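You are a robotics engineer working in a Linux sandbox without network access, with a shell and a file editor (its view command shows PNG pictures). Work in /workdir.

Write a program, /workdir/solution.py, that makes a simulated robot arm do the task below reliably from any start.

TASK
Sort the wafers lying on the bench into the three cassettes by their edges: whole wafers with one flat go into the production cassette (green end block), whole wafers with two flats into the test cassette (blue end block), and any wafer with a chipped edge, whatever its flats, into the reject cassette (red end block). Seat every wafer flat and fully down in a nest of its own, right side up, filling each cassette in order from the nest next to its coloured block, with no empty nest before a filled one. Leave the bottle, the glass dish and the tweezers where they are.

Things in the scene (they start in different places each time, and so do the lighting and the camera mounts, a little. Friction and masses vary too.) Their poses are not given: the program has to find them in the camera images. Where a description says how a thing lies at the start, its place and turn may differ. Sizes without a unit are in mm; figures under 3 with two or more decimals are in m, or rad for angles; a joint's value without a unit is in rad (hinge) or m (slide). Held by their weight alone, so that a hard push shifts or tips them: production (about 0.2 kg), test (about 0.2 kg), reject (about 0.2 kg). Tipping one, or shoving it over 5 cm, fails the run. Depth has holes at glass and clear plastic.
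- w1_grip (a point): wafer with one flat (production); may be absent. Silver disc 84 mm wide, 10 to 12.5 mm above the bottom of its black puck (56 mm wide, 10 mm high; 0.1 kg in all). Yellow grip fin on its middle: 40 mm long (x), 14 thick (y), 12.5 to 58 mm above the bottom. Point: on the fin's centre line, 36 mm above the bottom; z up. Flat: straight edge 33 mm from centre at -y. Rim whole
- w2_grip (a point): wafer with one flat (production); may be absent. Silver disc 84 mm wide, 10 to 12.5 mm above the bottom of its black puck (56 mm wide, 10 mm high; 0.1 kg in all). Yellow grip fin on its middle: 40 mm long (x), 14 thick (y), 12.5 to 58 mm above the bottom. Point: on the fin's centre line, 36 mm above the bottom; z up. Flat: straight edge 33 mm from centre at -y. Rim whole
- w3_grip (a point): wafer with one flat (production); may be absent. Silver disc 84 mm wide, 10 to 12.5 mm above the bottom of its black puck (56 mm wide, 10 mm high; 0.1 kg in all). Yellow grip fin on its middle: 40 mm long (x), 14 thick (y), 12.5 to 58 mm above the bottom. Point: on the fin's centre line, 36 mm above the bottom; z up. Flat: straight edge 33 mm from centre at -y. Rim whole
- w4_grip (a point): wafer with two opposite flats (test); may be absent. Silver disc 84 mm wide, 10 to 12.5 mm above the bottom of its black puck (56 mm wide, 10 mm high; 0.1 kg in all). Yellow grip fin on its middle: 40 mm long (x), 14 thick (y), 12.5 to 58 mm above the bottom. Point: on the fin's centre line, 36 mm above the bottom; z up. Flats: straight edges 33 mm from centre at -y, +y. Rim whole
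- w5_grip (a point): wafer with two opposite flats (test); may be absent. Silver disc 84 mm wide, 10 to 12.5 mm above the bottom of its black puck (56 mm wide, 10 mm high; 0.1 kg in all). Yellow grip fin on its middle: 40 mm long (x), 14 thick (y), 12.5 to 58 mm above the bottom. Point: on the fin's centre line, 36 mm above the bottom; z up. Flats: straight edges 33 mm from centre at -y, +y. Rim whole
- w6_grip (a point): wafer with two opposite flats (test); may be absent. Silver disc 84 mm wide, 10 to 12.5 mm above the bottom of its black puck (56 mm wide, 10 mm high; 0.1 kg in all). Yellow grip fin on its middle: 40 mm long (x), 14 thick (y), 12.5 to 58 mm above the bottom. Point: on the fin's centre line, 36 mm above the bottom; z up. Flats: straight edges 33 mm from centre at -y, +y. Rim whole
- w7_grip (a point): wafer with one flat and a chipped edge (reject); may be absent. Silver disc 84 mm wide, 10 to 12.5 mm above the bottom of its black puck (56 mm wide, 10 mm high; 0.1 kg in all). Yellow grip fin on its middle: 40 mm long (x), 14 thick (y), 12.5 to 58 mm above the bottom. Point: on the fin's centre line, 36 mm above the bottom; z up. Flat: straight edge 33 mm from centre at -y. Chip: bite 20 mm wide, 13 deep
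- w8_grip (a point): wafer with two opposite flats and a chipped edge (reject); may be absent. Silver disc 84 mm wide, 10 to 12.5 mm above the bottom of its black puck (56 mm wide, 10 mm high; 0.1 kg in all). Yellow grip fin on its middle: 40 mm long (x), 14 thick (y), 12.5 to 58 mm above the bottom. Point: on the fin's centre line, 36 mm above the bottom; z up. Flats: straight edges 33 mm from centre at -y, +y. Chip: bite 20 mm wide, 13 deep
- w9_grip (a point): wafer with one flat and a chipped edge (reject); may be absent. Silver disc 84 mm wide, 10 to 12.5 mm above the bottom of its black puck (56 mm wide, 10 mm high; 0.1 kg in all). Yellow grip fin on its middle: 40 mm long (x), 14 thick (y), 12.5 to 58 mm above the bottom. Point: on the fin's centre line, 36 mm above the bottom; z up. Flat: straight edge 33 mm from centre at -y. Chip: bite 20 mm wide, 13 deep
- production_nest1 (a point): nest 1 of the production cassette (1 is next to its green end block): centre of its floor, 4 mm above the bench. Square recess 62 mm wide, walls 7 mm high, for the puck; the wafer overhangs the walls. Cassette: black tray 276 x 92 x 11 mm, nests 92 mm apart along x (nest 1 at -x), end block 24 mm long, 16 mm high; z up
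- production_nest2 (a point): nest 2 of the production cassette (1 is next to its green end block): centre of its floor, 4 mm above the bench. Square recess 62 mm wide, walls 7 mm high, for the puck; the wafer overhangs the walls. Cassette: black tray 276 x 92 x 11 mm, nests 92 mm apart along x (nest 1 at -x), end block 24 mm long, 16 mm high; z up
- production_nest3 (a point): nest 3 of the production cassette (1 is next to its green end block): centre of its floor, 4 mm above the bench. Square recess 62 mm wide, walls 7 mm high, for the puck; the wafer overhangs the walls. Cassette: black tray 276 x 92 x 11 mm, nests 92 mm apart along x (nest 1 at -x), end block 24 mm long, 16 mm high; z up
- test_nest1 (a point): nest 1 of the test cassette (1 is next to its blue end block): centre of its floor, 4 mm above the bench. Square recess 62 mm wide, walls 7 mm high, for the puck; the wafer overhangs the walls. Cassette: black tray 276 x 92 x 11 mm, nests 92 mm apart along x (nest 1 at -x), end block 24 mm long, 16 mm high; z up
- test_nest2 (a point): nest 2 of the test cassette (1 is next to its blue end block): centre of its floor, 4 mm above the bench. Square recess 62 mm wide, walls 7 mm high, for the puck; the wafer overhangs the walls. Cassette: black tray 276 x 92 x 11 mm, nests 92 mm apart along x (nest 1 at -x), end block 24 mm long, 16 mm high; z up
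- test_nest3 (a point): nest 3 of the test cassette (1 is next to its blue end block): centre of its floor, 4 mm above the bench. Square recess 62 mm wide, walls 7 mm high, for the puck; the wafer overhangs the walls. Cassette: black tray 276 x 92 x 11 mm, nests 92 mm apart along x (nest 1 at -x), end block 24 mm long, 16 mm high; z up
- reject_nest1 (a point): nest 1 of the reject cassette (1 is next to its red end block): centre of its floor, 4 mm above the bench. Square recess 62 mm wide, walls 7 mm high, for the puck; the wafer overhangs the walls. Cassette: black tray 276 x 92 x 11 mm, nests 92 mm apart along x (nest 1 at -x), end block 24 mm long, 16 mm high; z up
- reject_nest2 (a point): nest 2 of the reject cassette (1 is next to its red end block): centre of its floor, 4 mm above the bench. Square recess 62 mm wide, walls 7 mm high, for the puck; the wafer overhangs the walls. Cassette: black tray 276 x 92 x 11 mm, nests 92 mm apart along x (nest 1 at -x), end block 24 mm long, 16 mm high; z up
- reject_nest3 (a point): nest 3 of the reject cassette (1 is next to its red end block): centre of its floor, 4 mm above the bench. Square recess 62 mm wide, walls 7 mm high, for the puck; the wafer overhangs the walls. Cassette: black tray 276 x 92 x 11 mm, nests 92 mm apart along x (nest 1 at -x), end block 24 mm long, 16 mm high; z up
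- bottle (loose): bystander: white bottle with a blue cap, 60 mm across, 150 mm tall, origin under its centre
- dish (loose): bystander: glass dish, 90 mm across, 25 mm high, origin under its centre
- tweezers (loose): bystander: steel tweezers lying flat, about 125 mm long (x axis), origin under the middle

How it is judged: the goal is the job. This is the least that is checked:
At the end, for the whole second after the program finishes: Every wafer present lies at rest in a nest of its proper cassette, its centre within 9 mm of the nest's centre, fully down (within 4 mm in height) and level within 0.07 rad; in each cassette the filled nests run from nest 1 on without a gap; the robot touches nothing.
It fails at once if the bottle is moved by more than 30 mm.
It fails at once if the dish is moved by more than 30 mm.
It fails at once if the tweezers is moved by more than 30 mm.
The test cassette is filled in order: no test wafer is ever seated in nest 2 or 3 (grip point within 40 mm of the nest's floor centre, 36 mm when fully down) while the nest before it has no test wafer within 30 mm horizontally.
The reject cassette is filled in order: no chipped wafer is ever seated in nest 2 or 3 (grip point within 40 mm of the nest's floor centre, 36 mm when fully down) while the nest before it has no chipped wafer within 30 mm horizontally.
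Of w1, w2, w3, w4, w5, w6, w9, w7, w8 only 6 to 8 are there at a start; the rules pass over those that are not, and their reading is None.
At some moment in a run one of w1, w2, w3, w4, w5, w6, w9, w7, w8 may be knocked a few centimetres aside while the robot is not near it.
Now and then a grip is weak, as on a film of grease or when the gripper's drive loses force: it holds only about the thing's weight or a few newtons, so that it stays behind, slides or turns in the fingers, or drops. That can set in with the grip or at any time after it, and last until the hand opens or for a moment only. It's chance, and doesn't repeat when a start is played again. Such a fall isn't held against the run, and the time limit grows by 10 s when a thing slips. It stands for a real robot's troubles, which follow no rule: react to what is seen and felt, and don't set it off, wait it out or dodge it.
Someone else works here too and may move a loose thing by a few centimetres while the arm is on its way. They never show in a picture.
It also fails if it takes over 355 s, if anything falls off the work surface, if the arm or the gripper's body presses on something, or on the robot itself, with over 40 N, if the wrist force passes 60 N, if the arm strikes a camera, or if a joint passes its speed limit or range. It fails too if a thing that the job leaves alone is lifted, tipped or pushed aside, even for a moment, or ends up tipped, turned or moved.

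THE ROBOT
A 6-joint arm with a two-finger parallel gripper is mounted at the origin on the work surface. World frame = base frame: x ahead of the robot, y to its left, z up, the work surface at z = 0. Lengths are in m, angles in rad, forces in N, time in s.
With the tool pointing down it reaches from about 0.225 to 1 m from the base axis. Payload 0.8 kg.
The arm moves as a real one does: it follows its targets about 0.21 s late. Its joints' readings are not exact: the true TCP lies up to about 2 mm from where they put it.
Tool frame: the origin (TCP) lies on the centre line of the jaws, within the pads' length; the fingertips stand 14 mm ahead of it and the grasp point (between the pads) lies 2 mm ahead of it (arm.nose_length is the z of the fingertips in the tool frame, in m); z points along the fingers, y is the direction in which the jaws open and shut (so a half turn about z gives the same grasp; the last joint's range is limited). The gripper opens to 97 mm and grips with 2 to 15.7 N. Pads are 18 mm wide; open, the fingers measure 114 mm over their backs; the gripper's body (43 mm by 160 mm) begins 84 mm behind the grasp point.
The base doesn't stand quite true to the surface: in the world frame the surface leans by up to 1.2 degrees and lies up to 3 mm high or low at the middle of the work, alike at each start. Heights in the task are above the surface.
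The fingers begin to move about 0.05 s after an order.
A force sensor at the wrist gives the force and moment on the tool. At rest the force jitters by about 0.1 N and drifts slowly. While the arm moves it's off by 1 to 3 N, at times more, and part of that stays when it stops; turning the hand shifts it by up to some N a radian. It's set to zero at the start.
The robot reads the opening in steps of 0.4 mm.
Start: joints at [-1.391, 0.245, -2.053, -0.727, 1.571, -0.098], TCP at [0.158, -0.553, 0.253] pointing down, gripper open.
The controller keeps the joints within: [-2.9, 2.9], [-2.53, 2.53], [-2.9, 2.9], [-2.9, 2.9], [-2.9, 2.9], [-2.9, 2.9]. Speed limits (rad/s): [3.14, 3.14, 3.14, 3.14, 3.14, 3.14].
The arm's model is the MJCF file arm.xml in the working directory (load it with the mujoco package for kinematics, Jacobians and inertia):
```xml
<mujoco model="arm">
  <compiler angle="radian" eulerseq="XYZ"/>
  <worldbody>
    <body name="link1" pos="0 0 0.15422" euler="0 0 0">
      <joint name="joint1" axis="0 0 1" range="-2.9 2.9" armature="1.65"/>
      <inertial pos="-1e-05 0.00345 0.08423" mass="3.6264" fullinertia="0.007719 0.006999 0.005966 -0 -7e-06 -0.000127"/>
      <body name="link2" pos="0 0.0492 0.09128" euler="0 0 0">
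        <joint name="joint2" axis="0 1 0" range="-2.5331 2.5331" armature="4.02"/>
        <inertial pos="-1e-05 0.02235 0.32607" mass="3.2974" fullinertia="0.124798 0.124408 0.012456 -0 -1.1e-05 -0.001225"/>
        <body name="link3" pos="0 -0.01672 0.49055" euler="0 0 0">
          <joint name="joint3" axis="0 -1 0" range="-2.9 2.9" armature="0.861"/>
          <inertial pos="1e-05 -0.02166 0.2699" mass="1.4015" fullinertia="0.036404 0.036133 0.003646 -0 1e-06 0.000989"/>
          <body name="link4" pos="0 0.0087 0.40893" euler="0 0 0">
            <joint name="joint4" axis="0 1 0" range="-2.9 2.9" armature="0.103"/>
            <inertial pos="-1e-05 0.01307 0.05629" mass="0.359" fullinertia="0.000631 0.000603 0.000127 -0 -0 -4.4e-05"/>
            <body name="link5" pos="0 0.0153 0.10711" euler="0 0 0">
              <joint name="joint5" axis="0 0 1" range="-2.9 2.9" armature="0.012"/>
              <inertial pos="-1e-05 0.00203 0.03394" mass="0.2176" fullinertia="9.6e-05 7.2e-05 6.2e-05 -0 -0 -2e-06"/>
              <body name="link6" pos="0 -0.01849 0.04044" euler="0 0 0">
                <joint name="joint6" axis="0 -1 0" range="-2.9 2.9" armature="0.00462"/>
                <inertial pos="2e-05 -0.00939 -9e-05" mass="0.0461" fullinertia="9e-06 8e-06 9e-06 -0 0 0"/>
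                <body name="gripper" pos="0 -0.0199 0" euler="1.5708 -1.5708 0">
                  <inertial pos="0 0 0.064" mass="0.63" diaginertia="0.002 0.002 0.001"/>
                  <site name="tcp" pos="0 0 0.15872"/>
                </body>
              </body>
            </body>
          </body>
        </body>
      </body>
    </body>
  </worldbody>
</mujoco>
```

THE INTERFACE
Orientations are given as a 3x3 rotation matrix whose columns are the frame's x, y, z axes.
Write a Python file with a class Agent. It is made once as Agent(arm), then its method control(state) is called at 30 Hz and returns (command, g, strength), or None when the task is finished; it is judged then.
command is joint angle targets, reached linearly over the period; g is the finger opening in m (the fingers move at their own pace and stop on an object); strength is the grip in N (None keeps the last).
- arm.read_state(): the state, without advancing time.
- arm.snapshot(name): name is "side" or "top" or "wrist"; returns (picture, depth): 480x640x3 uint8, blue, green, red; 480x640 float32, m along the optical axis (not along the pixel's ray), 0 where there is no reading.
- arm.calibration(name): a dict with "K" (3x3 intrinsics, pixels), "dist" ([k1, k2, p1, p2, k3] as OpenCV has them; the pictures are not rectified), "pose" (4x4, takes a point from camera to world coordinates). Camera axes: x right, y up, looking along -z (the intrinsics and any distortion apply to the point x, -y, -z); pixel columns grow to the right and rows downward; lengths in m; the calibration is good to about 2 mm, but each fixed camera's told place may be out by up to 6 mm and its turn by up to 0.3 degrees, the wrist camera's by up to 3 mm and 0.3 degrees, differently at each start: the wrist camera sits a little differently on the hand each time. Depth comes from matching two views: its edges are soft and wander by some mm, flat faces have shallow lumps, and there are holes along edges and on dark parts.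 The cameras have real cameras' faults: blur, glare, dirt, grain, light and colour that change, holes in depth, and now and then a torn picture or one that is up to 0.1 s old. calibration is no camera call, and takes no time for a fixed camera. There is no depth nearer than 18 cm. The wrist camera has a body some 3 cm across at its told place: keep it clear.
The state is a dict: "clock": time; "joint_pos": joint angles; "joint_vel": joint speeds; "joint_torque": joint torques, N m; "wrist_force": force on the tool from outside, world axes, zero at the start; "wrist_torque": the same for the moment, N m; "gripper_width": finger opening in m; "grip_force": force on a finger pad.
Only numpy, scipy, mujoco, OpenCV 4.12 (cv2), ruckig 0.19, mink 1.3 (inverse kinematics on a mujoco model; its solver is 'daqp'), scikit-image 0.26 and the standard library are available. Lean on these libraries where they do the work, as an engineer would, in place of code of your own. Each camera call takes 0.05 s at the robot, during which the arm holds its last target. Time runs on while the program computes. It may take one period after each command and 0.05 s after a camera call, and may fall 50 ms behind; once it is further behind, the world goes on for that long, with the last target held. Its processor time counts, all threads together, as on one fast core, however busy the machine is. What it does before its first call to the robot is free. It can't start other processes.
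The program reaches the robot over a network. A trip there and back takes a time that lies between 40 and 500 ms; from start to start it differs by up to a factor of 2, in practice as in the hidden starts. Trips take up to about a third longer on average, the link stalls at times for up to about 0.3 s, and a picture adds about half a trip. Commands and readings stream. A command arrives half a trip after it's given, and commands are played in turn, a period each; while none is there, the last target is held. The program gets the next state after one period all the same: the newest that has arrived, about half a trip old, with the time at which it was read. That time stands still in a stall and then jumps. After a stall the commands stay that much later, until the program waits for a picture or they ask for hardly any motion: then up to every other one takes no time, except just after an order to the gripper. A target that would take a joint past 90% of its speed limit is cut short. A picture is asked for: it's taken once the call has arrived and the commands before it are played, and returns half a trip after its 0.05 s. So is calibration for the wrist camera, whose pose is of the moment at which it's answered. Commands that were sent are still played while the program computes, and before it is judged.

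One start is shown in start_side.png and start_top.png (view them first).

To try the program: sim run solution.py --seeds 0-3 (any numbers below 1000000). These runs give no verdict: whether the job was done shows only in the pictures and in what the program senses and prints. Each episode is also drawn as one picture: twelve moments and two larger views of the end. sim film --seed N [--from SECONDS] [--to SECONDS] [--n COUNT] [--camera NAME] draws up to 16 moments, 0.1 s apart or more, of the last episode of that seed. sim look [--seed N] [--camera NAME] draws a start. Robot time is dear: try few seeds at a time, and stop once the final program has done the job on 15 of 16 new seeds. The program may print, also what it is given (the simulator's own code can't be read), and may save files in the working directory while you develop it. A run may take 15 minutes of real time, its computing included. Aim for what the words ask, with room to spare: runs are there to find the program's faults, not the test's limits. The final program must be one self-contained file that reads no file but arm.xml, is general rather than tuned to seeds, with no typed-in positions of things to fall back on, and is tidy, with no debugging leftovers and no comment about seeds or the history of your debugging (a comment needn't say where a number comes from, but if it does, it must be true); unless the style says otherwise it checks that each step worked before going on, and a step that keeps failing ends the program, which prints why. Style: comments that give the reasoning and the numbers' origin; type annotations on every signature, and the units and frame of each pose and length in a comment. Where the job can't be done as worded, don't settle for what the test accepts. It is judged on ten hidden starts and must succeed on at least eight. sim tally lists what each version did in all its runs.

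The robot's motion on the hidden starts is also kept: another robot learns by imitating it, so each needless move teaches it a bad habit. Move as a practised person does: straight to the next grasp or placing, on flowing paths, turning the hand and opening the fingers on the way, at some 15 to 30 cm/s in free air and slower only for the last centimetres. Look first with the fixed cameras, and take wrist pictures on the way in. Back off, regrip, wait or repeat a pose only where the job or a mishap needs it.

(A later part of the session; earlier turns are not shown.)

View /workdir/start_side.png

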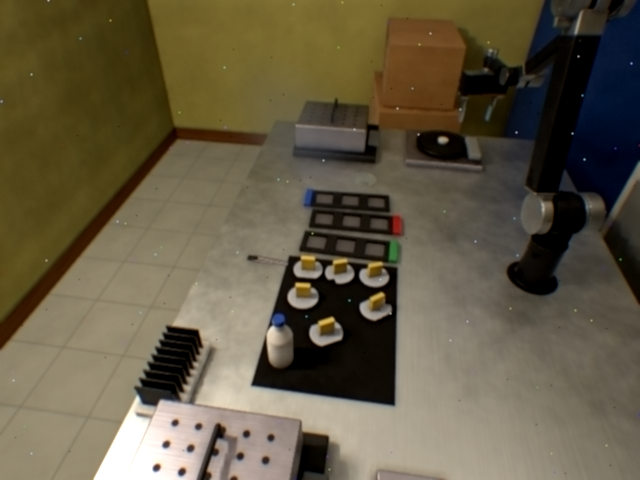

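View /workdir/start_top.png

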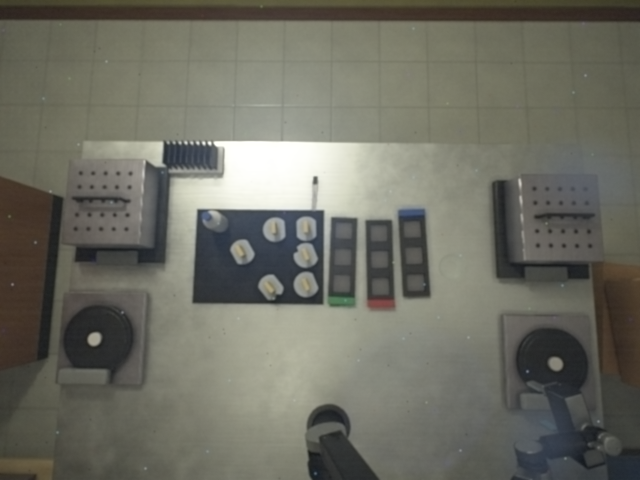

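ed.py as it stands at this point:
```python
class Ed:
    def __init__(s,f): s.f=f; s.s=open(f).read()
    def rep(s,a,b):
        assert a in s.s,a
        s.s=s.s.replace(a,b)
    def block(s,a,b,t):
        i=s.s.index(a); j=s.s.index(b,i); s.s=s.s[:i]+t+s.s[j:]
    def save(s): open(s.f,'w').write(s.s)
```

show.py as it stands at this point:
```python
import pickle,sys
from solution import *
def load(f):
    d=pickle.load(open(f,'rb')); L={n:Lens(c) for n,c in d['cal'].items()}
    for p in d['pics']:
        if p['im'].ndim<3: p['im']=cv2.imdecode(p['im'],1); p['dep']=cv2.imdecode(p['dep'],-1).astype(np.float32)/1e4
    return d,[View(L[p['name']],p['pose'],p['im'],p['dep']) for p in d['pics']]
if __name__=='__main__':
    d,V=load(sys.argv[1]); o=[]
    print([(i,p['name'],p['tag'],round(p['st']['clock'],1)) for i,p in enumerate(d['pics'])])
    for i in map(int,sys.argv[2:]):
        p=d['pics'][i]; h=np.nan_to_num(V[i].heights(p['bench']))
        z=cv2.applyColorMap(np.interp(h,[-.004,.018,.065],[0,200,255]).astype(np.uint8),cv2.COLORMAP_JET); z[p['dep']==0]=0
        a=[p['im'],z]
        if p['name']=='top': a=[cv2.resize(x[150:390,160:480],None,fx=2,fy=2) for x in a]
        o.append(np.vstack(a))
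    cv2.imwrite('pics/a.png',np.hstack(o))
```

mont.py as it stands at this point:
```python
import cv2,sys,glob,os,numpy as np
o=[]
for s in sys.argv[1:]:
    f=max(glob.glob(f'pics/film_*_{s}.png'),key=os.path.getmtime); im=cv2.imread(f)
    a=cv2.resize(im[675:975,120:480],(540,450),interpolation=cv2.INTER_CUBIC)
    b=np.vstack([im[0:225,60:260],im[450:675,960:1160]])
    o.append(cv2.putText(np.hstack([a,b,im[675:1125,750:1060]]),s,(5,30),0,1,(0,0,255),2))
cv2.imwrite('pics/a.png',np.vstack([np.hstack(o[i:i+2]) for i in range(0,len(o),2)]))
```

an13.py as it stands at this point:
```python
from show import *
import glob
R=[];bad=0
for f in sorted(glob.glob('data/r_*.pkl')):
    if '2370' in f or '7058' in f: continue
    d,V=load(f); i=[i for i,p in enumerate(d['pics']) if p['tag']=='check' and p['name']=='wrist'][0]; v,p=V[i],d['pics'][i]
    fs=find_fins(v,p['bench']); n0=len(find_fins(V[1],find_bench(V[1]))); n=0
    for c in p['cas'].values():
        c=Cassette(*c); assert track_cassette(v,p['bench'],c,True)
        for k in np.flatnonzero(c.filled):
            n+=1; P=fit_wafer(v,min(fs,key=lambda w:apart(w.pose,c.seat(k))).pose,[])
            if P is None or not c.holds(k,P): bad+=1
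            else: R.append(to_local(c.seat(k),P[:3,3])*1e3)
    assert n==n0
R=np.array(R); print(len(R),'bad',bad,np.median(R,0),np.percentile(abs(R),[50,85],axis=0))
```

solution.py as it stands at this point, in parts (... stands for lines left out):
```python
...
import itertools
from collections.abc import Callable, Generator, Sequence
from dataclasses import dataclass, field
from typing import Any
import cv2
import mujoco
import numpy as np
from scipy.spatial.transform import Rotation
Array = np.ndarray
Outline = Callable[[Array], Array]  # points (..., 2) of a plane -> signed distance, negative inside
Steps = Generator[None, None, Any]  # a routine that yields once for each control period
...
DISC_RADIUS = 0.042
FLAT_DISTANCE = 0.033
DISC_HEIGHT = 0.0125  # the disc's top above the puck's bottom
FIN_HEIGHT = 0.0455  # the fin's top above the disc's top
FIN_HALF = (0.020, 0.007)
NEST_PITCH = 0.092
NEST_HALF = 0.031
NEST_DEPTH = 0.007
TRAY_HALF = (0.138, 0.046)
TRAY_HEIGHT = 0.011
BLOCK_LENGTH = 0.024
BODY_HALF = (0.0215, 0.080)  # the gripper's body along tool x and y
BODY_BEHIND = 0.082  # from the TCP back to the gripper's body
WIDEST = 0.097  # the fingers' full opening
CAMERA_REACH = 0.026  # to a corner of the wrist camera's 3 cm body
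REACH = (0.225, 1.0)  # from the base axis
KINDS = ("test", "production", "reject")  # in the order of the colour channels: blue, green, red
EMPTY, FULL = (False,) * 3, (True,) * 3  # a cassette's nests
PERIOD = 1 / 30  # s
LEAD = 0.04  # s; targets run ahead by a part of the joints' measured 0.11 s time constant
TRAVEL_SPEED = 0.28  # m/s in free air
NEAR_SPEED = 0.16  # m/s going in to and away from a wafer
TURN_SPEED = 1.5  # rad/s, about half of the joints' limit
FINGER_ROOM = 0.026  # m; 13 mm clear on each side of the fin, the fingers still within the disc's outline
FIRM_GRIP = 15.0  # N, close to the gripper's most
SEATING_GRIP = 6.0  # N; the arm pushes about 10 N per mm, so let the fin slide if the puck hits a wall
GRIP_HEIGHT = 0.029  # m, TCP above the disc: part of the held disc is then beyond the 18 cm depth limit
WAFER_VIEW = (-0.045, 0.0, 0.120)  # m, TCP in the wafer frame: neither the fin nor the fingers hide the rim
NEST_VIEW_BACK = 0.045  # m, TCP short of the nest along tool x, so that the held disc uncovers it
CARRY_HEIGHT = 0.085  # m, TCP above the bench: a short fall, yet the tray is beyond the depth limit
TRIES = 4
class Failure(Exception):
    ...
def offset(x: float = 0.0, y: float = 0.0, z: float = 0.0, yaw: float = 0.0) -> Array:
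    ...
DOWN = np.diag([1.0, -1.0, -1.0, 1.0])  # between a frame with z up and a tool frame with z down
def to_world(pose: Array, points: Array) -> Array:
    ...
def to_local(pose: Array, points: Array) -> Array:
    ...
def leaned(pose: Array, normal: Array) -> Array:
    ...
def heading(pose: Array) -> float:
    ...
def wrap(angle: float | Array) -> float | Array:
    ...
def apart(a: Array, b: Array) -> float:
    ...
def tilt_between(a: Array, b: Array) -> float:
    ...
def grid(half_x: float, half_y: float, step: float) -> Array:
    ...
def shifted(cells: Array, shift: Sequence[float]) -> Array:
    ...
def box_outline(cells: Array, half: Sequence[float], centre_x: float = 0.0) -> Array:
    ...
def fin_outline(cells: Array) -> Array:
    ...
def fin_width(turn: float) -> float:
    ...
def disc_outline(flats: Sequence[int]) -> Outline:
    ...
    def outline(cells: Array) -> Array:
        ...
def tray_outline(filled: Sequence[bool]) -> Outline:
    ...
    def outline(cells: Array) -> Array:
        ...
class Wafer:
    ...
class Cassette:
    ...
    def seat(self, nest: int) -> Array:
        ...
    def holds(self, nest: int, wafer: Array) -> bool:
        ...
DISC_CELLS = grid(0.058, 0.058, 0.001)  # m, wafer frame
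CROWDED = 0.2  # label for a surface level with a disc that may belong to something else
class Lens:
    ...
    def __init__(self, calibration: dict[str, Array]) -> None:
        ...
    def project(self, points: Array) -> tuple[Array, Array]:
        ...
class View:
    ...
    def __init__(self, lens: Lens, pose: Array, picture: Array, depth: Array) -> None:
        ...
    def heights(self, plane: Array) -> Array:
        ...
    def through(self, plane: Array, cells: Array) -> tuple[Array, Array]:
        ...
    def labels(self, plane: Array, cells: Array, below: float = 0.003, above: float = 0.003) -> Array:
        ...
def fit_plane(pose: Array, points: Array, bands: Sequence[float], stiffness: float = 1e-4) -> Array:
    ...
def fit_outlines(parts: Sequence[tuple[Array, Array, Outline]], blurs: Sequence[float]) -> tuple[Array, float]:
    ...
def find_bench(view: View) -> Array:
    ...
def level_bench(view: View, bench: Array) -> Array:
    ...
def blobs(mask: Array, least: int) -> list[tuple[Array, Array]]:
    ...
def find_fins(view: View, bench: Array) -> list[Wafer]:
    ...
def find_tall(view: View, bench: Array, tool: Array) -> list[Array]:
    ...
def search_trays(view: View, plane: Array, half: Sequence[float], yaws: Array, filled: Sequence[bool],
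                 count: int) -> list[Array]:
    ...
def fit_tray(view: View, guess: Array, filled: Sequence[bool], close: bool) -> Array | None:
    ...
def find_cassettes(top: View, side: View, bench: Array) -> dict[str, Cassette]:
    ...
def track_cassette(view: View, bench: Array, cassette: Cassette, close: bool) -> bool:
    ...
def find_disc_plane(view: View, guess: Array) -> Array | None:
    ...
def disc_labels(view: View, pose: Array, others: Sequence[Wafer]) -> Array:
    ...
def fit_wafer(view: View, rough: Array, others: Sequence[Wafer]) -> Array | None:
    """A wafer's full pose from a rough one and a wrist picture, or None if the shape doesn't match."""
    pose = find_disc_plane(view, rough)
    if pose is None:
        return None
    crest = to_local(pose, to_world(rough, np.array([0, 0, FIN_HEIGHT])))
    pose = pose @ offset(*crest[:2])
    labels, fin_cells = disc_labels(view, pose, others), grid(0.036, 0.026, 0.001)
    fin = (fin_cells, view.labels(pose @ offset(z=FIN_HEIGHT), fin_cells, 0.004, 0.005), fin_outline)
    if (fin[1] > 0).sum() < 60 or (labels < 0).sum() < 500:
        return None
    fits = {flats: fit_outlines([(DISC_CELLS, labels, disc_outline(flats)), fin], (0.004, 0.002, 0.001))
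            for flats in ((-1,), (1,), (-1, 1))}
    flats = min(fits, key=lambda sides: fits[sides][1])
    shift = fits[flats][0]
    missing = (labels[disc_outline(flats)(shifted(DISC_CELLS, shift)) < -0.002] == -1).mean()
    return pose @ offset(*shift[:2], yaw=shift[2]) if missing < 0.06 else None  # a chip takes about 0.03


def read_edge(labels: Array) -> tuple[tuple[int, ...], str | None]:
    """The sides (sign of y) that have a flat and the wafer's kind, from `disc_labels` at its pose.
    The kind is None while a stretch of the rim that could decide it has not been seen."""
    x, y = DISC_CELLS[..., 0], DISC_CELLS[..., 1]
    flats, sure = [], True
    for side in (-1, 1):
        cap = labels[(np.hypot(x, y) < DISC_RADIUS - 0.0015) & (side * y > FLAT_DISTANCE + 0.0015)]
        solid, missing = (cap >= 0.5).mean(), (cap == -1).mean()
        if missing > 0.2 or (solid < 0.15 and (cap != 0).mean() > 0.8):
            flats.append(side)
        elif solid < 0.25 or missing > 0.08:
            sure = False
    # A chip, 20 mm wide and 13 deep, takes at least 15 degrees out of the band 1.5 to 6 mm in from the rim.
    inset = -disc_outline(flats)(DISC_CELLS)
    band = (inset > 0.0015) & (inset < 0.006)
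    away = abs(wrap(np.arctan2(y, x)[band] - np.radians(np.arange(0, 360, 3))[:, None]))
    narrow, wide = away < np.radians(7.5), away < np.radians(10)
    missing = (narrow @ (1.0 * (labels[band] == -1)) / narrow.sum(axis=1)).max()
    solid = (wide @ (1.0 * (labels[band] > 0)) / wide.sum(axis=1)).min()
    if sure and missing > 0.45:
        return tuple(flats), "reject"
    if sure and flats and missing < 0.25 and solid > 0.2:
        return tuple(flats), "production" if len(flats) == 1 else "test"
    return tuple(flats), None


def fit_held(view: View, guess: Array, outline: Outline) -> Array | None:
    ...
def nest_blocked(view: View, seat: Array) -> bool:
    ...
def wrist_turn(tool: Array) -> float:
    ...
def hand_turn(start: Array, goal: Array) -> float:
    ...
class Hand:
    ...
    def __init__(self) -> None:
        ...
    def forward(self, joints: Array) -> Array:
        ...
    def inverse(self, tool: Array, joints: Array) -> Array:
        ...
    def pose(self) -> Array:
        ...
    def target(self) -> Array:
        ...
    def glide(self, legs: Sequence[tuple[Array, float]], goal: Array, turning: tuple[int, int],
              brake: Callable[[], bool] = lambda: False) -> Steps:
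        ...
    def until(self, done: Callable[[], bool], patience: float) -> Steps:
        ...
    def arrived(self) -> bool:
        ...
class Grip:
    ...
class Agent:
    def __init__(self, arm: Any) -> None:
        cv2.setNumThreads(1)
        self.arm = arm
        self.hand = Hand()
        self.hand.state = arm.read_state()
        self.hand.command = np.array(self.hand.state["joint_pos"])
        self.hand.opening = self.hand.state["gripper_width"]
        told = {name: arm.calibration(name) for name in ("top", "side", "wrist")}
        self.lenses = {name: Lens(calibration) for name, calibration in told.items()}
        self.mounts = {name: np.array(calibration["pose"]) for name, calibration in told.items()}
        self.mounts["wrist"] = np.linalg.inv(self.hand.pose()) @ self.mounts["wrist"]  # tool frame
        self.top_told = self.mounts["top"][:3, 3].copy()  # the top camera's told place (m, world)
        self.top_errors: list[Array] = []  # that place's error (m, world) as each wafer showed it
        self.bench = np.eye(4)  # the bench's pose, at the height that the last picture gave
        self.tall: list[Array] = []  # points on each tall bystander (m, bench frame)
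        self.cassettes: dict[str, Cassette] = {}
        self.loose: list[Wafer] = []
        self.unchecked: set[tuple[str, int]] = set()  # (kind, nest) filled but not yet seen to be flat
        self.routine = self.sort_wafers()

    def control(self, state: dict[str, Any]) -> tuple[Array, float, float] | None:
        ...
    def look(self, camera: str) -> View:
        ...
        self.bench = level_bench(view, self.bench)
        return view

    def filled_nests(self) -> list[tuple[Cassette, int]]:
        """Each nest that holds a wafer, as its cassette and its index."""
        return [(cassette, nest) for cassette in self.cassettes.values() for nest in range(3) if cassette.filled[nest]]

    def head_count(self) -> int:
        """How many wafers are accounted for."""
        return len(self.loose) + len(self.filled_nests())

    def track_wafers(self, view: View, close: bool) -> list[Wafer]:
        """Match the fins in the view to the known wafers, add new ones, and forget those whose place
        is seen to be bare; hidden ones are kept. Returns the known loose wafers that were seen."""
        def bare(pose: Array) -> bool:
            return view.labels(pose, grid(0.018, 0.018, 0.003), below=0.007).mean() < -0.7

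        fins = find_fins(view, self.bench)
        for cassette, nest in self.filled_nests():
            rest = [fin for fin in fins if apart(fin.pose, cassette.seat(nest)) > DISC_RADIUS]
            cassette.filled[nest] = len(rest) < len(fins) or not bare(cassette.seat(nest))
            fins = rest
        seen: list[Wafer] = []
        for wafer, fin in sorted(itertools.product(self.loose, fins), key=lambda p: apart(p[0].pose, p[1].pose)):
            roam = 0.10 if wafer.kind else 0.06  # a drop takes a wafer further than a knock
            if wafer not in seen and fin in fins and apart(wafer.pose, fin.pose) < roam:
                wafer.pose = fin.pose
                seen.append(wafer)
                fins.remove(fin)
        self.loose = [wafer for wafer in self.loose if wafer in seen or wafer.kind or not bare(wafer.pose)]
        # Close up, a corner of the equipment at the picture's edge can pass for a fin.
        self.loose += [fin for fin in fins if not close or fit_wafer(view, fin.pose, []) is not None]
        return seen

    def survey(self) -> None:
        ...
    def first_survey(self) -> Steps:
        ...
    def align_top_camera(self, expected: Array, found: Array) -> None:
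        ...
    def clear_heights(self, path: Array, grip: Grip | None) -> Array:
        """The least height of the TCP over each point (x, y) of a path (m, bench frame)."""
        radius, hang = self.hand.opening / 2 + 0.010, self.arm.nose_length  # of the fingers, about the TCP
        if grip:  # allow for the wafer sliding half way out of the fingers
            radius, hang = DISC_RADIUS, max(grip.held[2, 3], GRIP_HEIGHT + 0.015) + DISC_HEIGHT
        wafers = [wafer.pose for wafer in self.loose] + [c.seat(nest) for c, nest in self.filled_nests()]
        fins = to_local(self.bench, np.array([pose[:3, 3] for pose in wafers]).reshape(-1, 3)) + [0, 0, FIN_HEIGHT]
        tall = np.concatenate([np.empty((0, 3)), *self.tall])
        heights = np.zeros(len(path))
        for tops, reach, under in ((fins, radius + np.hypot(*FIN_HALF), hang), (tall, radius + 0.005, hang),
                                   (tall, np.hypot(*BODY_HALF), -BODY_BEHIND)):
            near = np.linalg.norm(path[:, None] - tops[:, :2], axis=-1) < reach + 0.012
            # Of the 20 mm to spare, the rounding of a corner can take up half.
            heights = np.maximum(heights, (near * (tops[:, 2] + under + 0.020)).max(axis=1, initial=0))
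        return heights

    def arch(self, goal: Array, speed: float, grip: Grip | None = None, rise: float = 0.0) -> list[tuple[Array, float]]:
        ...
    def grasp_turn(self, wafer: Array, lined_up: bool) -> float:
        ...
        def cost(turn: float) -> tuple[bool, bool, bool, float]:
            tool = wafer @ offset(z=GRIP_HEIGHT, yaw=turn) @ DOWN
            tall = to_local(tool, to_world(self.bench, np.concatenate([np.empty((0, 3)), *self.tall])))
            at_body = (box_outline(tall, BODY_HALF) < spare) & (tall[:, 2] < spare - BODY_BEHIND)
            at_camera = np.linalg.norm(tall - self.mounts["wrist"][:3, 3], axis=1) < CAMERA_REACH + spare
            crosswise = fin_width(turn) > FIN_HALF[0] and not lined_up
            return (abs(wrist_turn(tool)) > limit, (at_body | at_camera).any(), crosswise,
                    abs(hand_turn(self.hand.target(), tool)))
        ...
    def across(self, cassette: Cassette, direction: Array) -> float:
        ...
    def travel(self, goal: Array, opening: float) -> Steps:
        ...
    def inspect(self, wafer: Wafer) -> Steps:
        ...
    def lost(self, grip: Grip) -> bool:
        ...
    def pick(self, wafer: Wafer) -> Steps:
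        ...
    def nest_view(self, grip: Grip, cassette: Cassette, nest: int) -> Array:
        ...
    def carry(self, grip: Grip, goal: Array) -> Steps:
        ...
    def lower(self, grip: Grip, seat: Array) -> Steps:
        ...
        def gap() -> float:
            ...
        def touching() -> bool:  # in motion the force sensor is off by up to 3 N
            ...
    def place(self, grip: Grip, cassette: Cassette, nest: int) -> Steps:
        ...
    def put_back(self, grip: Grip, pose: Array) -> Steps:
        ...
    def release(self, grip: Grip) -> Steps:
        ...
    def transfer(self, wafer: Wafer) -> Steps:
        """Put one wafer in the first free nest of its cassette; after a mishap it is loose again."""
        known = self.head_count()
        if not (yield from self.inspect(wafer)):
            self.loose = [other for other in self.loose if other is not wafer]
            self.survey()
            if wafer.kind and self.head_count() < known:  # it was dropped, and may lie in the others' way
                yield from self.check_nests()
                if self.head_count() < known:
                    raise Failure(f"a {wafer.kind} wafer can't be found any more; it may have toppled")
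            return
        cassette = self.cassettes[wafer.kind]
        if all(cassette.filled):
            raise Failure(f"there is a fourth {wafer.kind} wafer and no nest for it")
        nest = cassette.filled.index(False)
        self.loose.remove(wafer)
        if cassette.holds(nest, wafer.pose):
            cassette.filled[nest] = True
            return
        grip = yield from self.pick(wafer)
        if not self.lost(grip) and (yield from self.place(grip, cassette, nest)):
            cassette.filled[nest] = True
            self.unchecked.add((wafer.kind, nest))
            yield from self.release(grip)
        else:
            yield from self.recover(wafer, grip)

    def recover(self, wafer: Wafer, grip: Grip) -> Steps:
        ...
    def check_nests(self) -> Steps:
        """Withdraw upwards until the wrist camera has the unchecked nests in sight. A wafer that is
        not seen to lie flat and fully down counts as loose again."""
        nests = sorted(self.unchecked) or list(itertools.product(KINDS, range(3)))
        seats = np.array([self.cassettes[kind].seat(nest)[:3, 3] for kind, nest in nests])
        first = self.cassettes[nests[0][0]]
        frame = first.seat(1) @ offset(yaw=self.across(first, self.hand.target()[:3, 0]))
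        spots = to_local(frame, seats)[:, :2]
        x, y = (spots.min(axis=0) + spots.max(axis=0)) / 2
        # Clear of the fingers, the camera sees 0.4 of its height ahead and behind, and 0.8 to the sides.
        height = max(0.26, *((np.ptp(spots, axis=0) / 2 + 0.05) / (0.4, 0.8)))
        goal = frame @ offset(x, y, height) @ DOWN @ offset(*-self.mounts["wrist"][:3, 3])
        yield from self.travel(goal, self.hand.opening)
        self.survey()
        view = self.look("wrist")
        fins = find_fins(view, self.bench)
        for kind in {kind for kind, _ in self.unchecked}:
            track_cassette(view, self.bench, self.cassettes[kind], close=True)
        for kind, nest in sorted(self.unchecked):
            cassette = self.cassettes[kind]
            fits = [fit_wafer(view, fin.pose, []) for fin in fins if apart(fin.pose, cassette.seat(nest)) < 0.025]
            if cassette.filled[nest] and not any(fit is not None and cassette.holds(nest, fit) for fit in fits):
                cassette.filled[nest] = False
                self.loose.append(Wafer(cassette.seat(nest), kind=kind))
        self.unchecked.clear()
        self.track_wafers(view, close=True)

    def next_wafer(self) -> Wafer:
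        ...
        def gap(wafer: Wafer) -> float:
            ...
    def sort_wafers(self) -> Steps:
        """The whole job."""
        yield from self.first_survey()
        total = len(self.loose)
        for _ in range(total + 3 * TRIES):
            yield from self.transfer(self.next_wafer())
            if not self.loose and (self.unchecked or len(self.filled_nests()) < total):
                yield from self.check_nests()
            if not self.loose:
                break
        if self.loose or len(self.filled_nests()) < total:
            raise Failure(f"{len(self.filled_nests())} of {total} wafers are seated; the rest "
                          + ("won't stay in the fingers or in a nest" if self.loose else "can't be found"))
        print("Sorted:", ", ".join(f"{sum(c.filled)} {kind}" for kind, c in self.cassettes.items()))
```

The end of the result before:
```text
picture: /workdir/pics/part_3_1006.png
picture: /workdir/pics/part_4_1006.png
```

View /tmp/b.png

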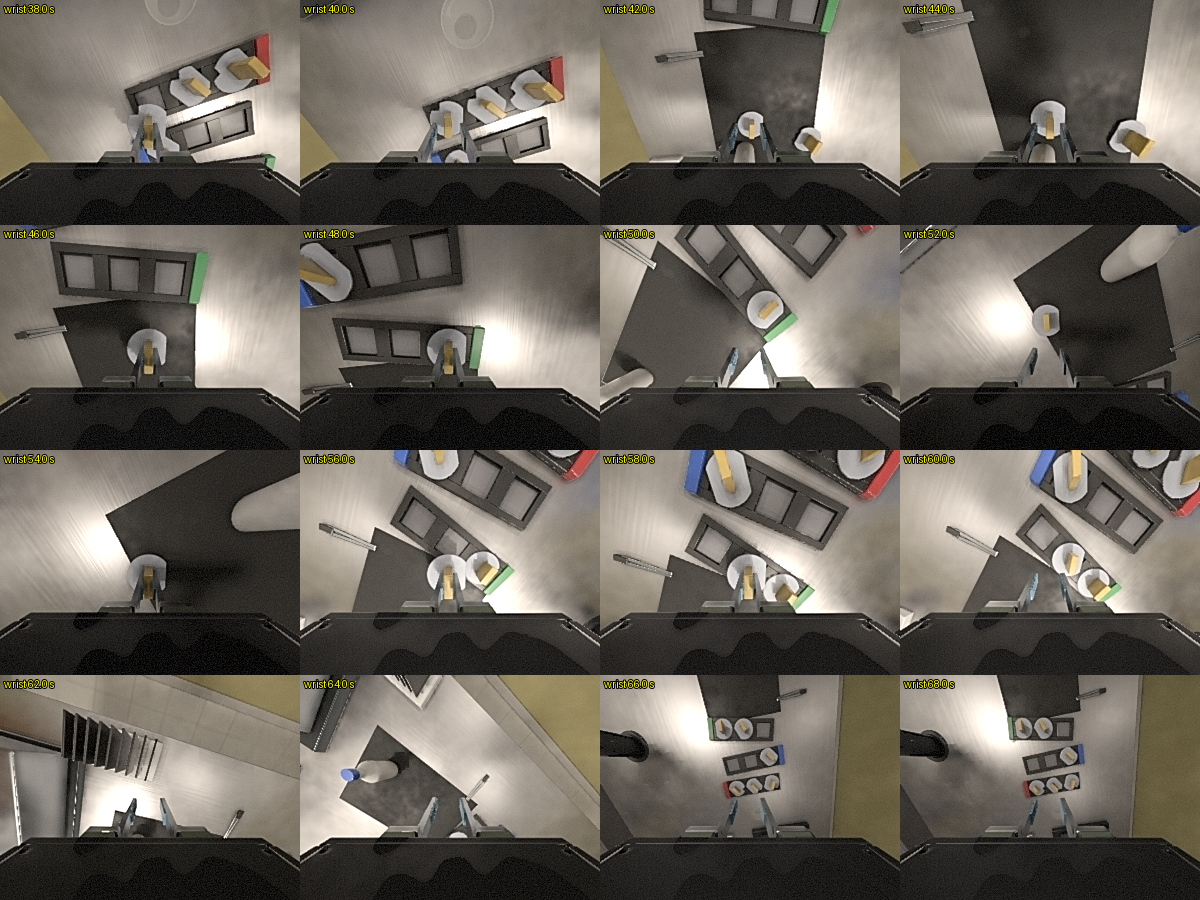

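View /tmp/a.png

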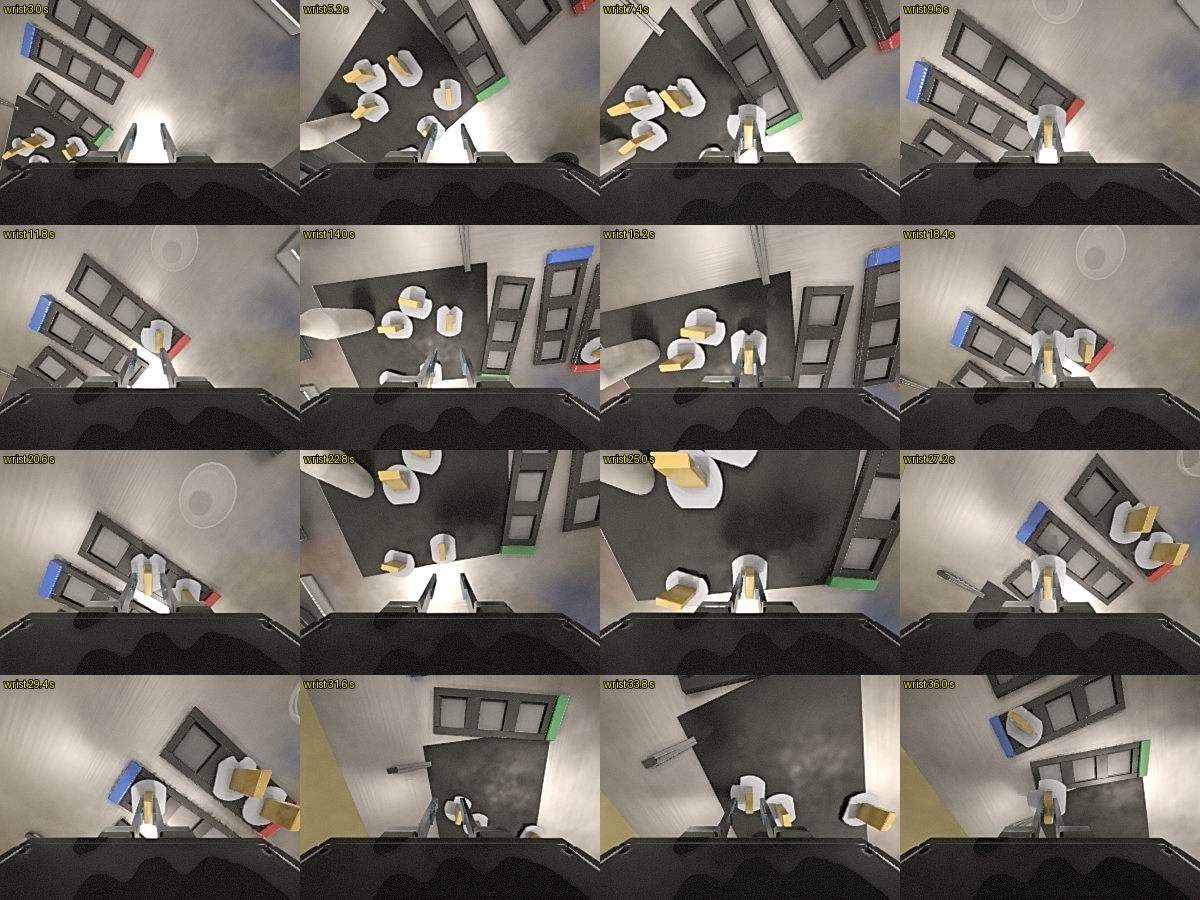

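```bash
cd /workdir; python - <<'E'
from ed import Ed
e=Ed('solution.py')
e.block("    missing = (labels[disc_outline(flats)(shifted","def read_edge",'''    disc = labels[disc_outline(flats)(shifted(DISC_CELLS, shift)) < -0.002]
    # A chip takes about 3% of the disc. A mere slice through something upright fills little of it.
    matches = (disc == -1).mean() < 0.06 and (disc == 1).mean() > 0.25
    return pose @ offset(*shift[:2], yaw=shift[2]) if matches else None


''')
e.rep('''        fins = find_fins(view, self.bench)
        for cassette, nest in self.filled_nests():''','''        # The depth limit cuts the bottle off at about a fin's height, but no fin can be this close to it.
        tall = to_world(self.bench, self.tall_points())[:, :2]
        fins = [fin for fin in find_fins(view, self.bench)
                if (np.linalg.norm(tall - fin.pose[:2, 3], axis=1) > 0.020).all()]
        for cassette, nest in self.filled_nests():''')
e.rep("np.concatenate([np.empty((0, 3)), *self.tall])","self.tall_points()")
e.rep("    def head_count(",'''    def tall_points(self) -> Array:
        """The points (m, bench frame) on all tall bystanders together."""
        return np.concatenate([np.empty((0, 3)), *self.tall])

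    def head_count(''')
e.rep('''            self.loose = [other for other in self.loose if other is not wafer]
            self.survey()''','''            print(f"No wafer at {wafer.pose[:2, 3].round(3)} any more; looking again.")
            self.loose = [other for other in self.loose if other is not wafer]
            self.survey()''')
e.save()
E
cat > an14.py <<'E'
from show import *
import glob
src=open('solution.py').read().replace("    matches = (disc","    LOG.append((round(float((disc==1).mean()),2),round(float((disc==-1).mean()),3)))\n    matches = (disc")
ns={'LOG':[],'__name__':'solution'}; exec(src,ns); R={'target':[],'check':[],'false':[]}; gap=[]
for f in sorted(glob.glob('data/r_*.pkl')):
    if '23705' in f or '7058' in f: continue
    d,V=load(f); b=find_bench(V[1]); tall=to_world(b,np.concatenate(find_tall(V[1],b,d['pics'][1]['tcp'])))[:,:2]; nt=[]
    for v,p in zip(V,d['pics']):
        if p['name']=='top' and p['tag']!='start': nt.append(len(find_tall(v,p['bench'],p['tcp'])))
        if p['name']!='wrist' or p['tag']=='place': continue
        for w in find_fins(v,p['bench']):
            g=np.linalg.norm(tall-w.pose[:2,3],axis=1).min()
            k='false' if g<.04 or abs(w.pose[1,3])>.56 or w.pose[0,3]>.8 else 'check' if p['tag']=='check' else 'target' if apart(w.pose,p['tcp']@offset(x=.045))<.06 else None
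            if g<.04: gap.append(round(g*1e3))
            if k: ns['LOG'].clear(); ns['fit_wafer'](v,w.pose,[]); R[k]+=ns['LOG']
    print(f,'tall things',set(nt))
for k,r in R.items(): print(k,len(r),sorted(r)[:6],sorted(r)[-3:],max(x[1] for x in r) if r else 0)
print(gap)
E
python an14.py; python an13.py; awk 'length>120{print FILENAME":"NR}' solution.py
```

```text
data/r_14251.pkl tall things {3}
data/r_14252.pkl tall things {3}
data/r_14254.pkl tall things {3}
data/r_14256.pkl tall things {3}
data/r_15914.pkl tall things {3}
data/r_21588.pkl tall things {3}
data/r_23700.pkl tall things {3}
data/r_23704.pkl tall things {3}
data/r_739.pkl tall things {3}
data/r_740.pkl tall things {3}
data/r_741.pkl tall things {3}
data/r_742.pkl tall things {3}
target 104 [(0.51, 0.019), (0.54, 0.0), (0.56, 0.0), (0.57, 0.0), (0.57, 0.0), (0.59, 0.0)] [(0.7, 0.0), (0.7, 0.0), (0.71, 0.0)] 0.028
check 89 [(0.54, 0.001), (0.54, 0.026), (0.55, 0.0), (0.55, 0.032), (0.56, 0.023), (0.58, 0.004)] [(0.75, 0.001), (0.76, 0.003), (0.76, 0.022)] 0.039
false 1 [(0.46, 0.033)] [(0.46, 0.033)] 0.033
[3, 0, 1, 2, 1, 8, 5, 1, 1]
71 bad 0 [ 0.9927259   0.01716187 -0.1434588 ] [[1.00694329 0.57748117 0.15243802]
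 [1.75777857 1.1276661  0.35457255]]
```

```bash
cd /workdir; sed -i "s/            if k: ns\['LOG'\].clear(); ns\['fit_wafer'\](v,w.pose,\[\]); R\[k\]+=ns\['LOG'\]/&\n            if k=='false' and ns['LOG']: print('FALSE',f,V.index(v),w.pose[:3,3],g,ns['fit_wafer'](v,w.pose,[]),p['bench'][:3,3])/" an14.py; python an14.py | grep -A4 FALSE
```

```text
FALSE data/r_23700.pkl 20 [0.87564861 0.39725821 0.01112144] 0.14656361581988983 [[-9.95011304e-01  9.97392888e-02  2.14009873e-03  8.88783618e-01]
 [-9.97573446e-02 -9.94946103e-01 -1.14334994e-02  4.05226119e-01]
 [ 9.88913798e-04 -1.15899517e-02  9.99932345e-01  1.79484389e-02]
 [ 0.00000000e+00  0.00000000e+00  0.00000000e+00  1.00000000e+00]] [3.35433536e-06 1.92964359e-06 9.86965344e-03]
data/r_23700.pkl tall things {3}
```

```bash
cd /workdir; python - <<'E'
from ed import Ed
e=Ed('an14.py')
e.rep("LOG.append((round(float((disc==1).mean()),2),round(float((disc==-1).mean()),3)))","D=disc_outline(flats)(shifted(DISC_CELLS, shift)); F=fin_outline(shifted(fin_cells,shift)); LOG.append((round(float((labels[(D>.002)&(D<.010)]<0).mean()),2),round(float((fin[1][F<-.001]<0).mean()),2),round(float((fin[1][F>.003]>0).mean()),3)))")
e.rep("max(x[1] for x in r) if r else 0","np.sort(r,axis=0)[-4:].T"); e.rep("    print(f,'tall things',set(nt))\n",""); e.save()
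E
python an14.py | tail -12; python show.py data/r_23700.pkl 20 > /dev/null
```

View /workdir/pics/a.png

```text
 [ 9.88913798e-04 -1.15899517e-02  9.99932345e-01  1.79484389e-02]
 [ 0.00000000e+00  0.00000000e+00  0.00000000e+00  1.00000000e+00]] [3.35433536e-06 1.92964359e-06 9.86965344e-03]
target 104 [(0.82, 0.0, 0.0), (0.83, 0.0, 0.0), (0.85, 0.0, 0.0), (0.87, 0.01, 0.0), (0.87, 0.02, 0.0), (0.88, 0.0, 0.0)] [(1.0, 0.01, 0.0), (1.0, 0.01, 0.0), (1.0, 0.01, 0.0)] [[1.   1.   1.   1.  ]
 [0.02 0.02 0.02 0.02]
 [0.   0.   0.   0.  ]]
check 89 [(0.75, 0.03, 0.0), (0.79, 0.02, 0.0), (0.83, 0.19, 0.0), (0.84, 0.02, 0.0), (0.84, 0.11, 0.0), (0.85, 0.01, 0.0)] [(0.98, 0.08, 0.0), (0.99, 0.01, 0.0), (0.99, 0.04, 0.0)] [[0.98 0.98 0.99 0.99]
 [0.19 0.2  0.2  0.25]
 [0.   0.   0.   0.  ]]
false 1 [(0.53, 0.1, 0.02)] [(0.53, 0.1, 0.02)] [[0.53]
 [0.1 ]
 [0.02]]
[3, 0, 1, 2, 1, 8, 5, 1, 1]
```

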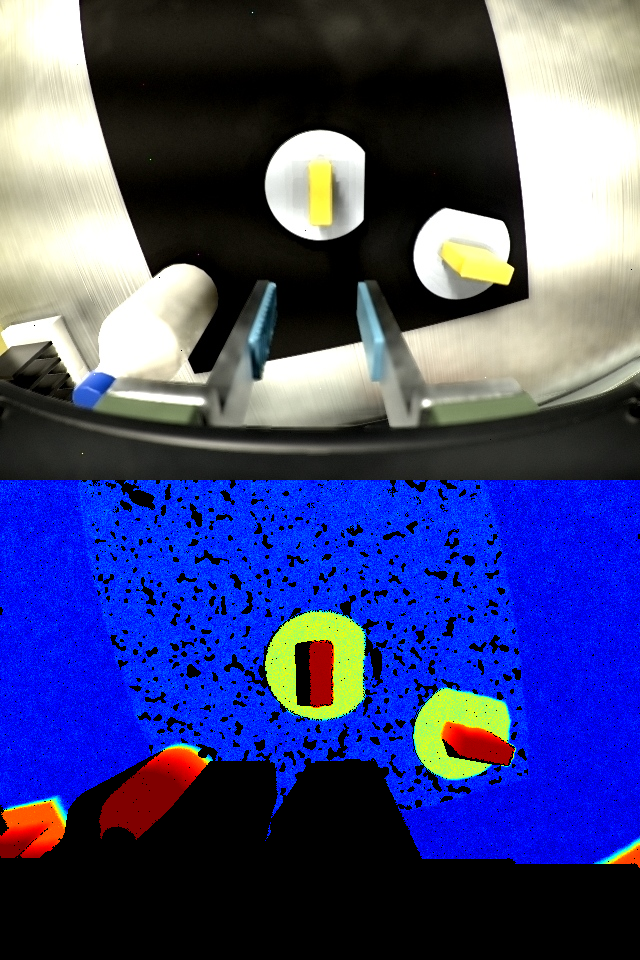

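```bash
cd /workdir; python - <<'E'
from ed import Ed
e=Ed('solution.py')
e.block("        # Close up, a corner of the equipment","        return seen",'''        if close:  # equipment cut off by the picture's edge can pass for a wafer, so ask for more
            fins = [fin for fin in fins if self.head_count() < self.total
                    and apart(fin.pose, view.pose) < 0.8 * view.pose[2, 3]
                    and fit_wafer(view, fin.pose, []) is not None]
        self.loose += fins
''')
e.rep("        self.loose: list[Wafer] = []\n","        self.loose: list[Wafer] = []\n        self.total = 0  # how many wafers were seen at the start\n")
e.rep("        total = len(self.loose)","        self.total = len(self.loose)"); e.rep("range(total +","range(self.total +"); e.rep("< total","< self.total"); e.rep("{total}","{self.total}")
e.save()
E
grep -n "total" solution.py; sim run solution.py --seeds 1006,2000,2001,2002 | grep -v drawn; python mont.py 1006 2000 2001 2002
```

View /workdir/pics/a.png

```text
670:        self.total = 0  # how many wafers were seen at the start
735:            fins = [fin for fin in fins if self.head_count() < self.total
1057:        self.total = len(self.loose)
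1058:        for _ in range(self.total + 3 * TRIES):
1060:            if not self.loose and (self.unchecked or len(self.filled_nests()) < self.total):
1064:        if self.loose or len(self.filled_nests()) < self.total:
1065:            raise Failure(f"{len(self.filled_nests())} of {self.total} wafers are seated; the rest "
seed 1006: ran (63.15 s, 0.58 s of it while the program computed)
  peaks (forces smoothed over 0.04 s; joint_speed as a share of its limit): {'wrist_N': 4.46, 'joint_speed': 0.37}; upsets: ['w1 was moved 27 mm at 4.3 s', 'w4 knocked at 41.2 s']
  printed:
    Sorted: 1 test, 2 production, 3 reject
seed 2000: ran (70.93 s, 0.59 s of it while the program computed)
  peaks (forces smoothed over 0.04 s; joint_speed as a share of its limit): {'wrist_N': 5.25, 'joint_speed': 0.39}; upsets: ['w1 was moved 18 mm at 3.8 s', 'w4 knocked at 57.7 s']
  printed:
    Sorted: 3 test, 2 production, 2 reject
seed 2001: ran (87.25 s, 0.64 s of it while the program computed)
  peaks (forces smoothed over 0.04 s; joint_speed as a share of its limit): {'wrist_N': 3.78, 'joint_speed': 0.35}
  printed:
    A reject wafer slipped from the fingers.
    A production wafer slipped from the fingers.
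    Sorted: 3 reject, 2 test, 3 production
seed 2002: ran (81.29 s, 0.59 s of it while the program computed)
  peaks (forces smoothed over 0.04 s; joint_speed as a share of its limit): {'wrist_N': 4.51, 'joint_speed': 0.44}
  printed:
    Sorted: 3 test, 3 reject, 2 production
4 run
```

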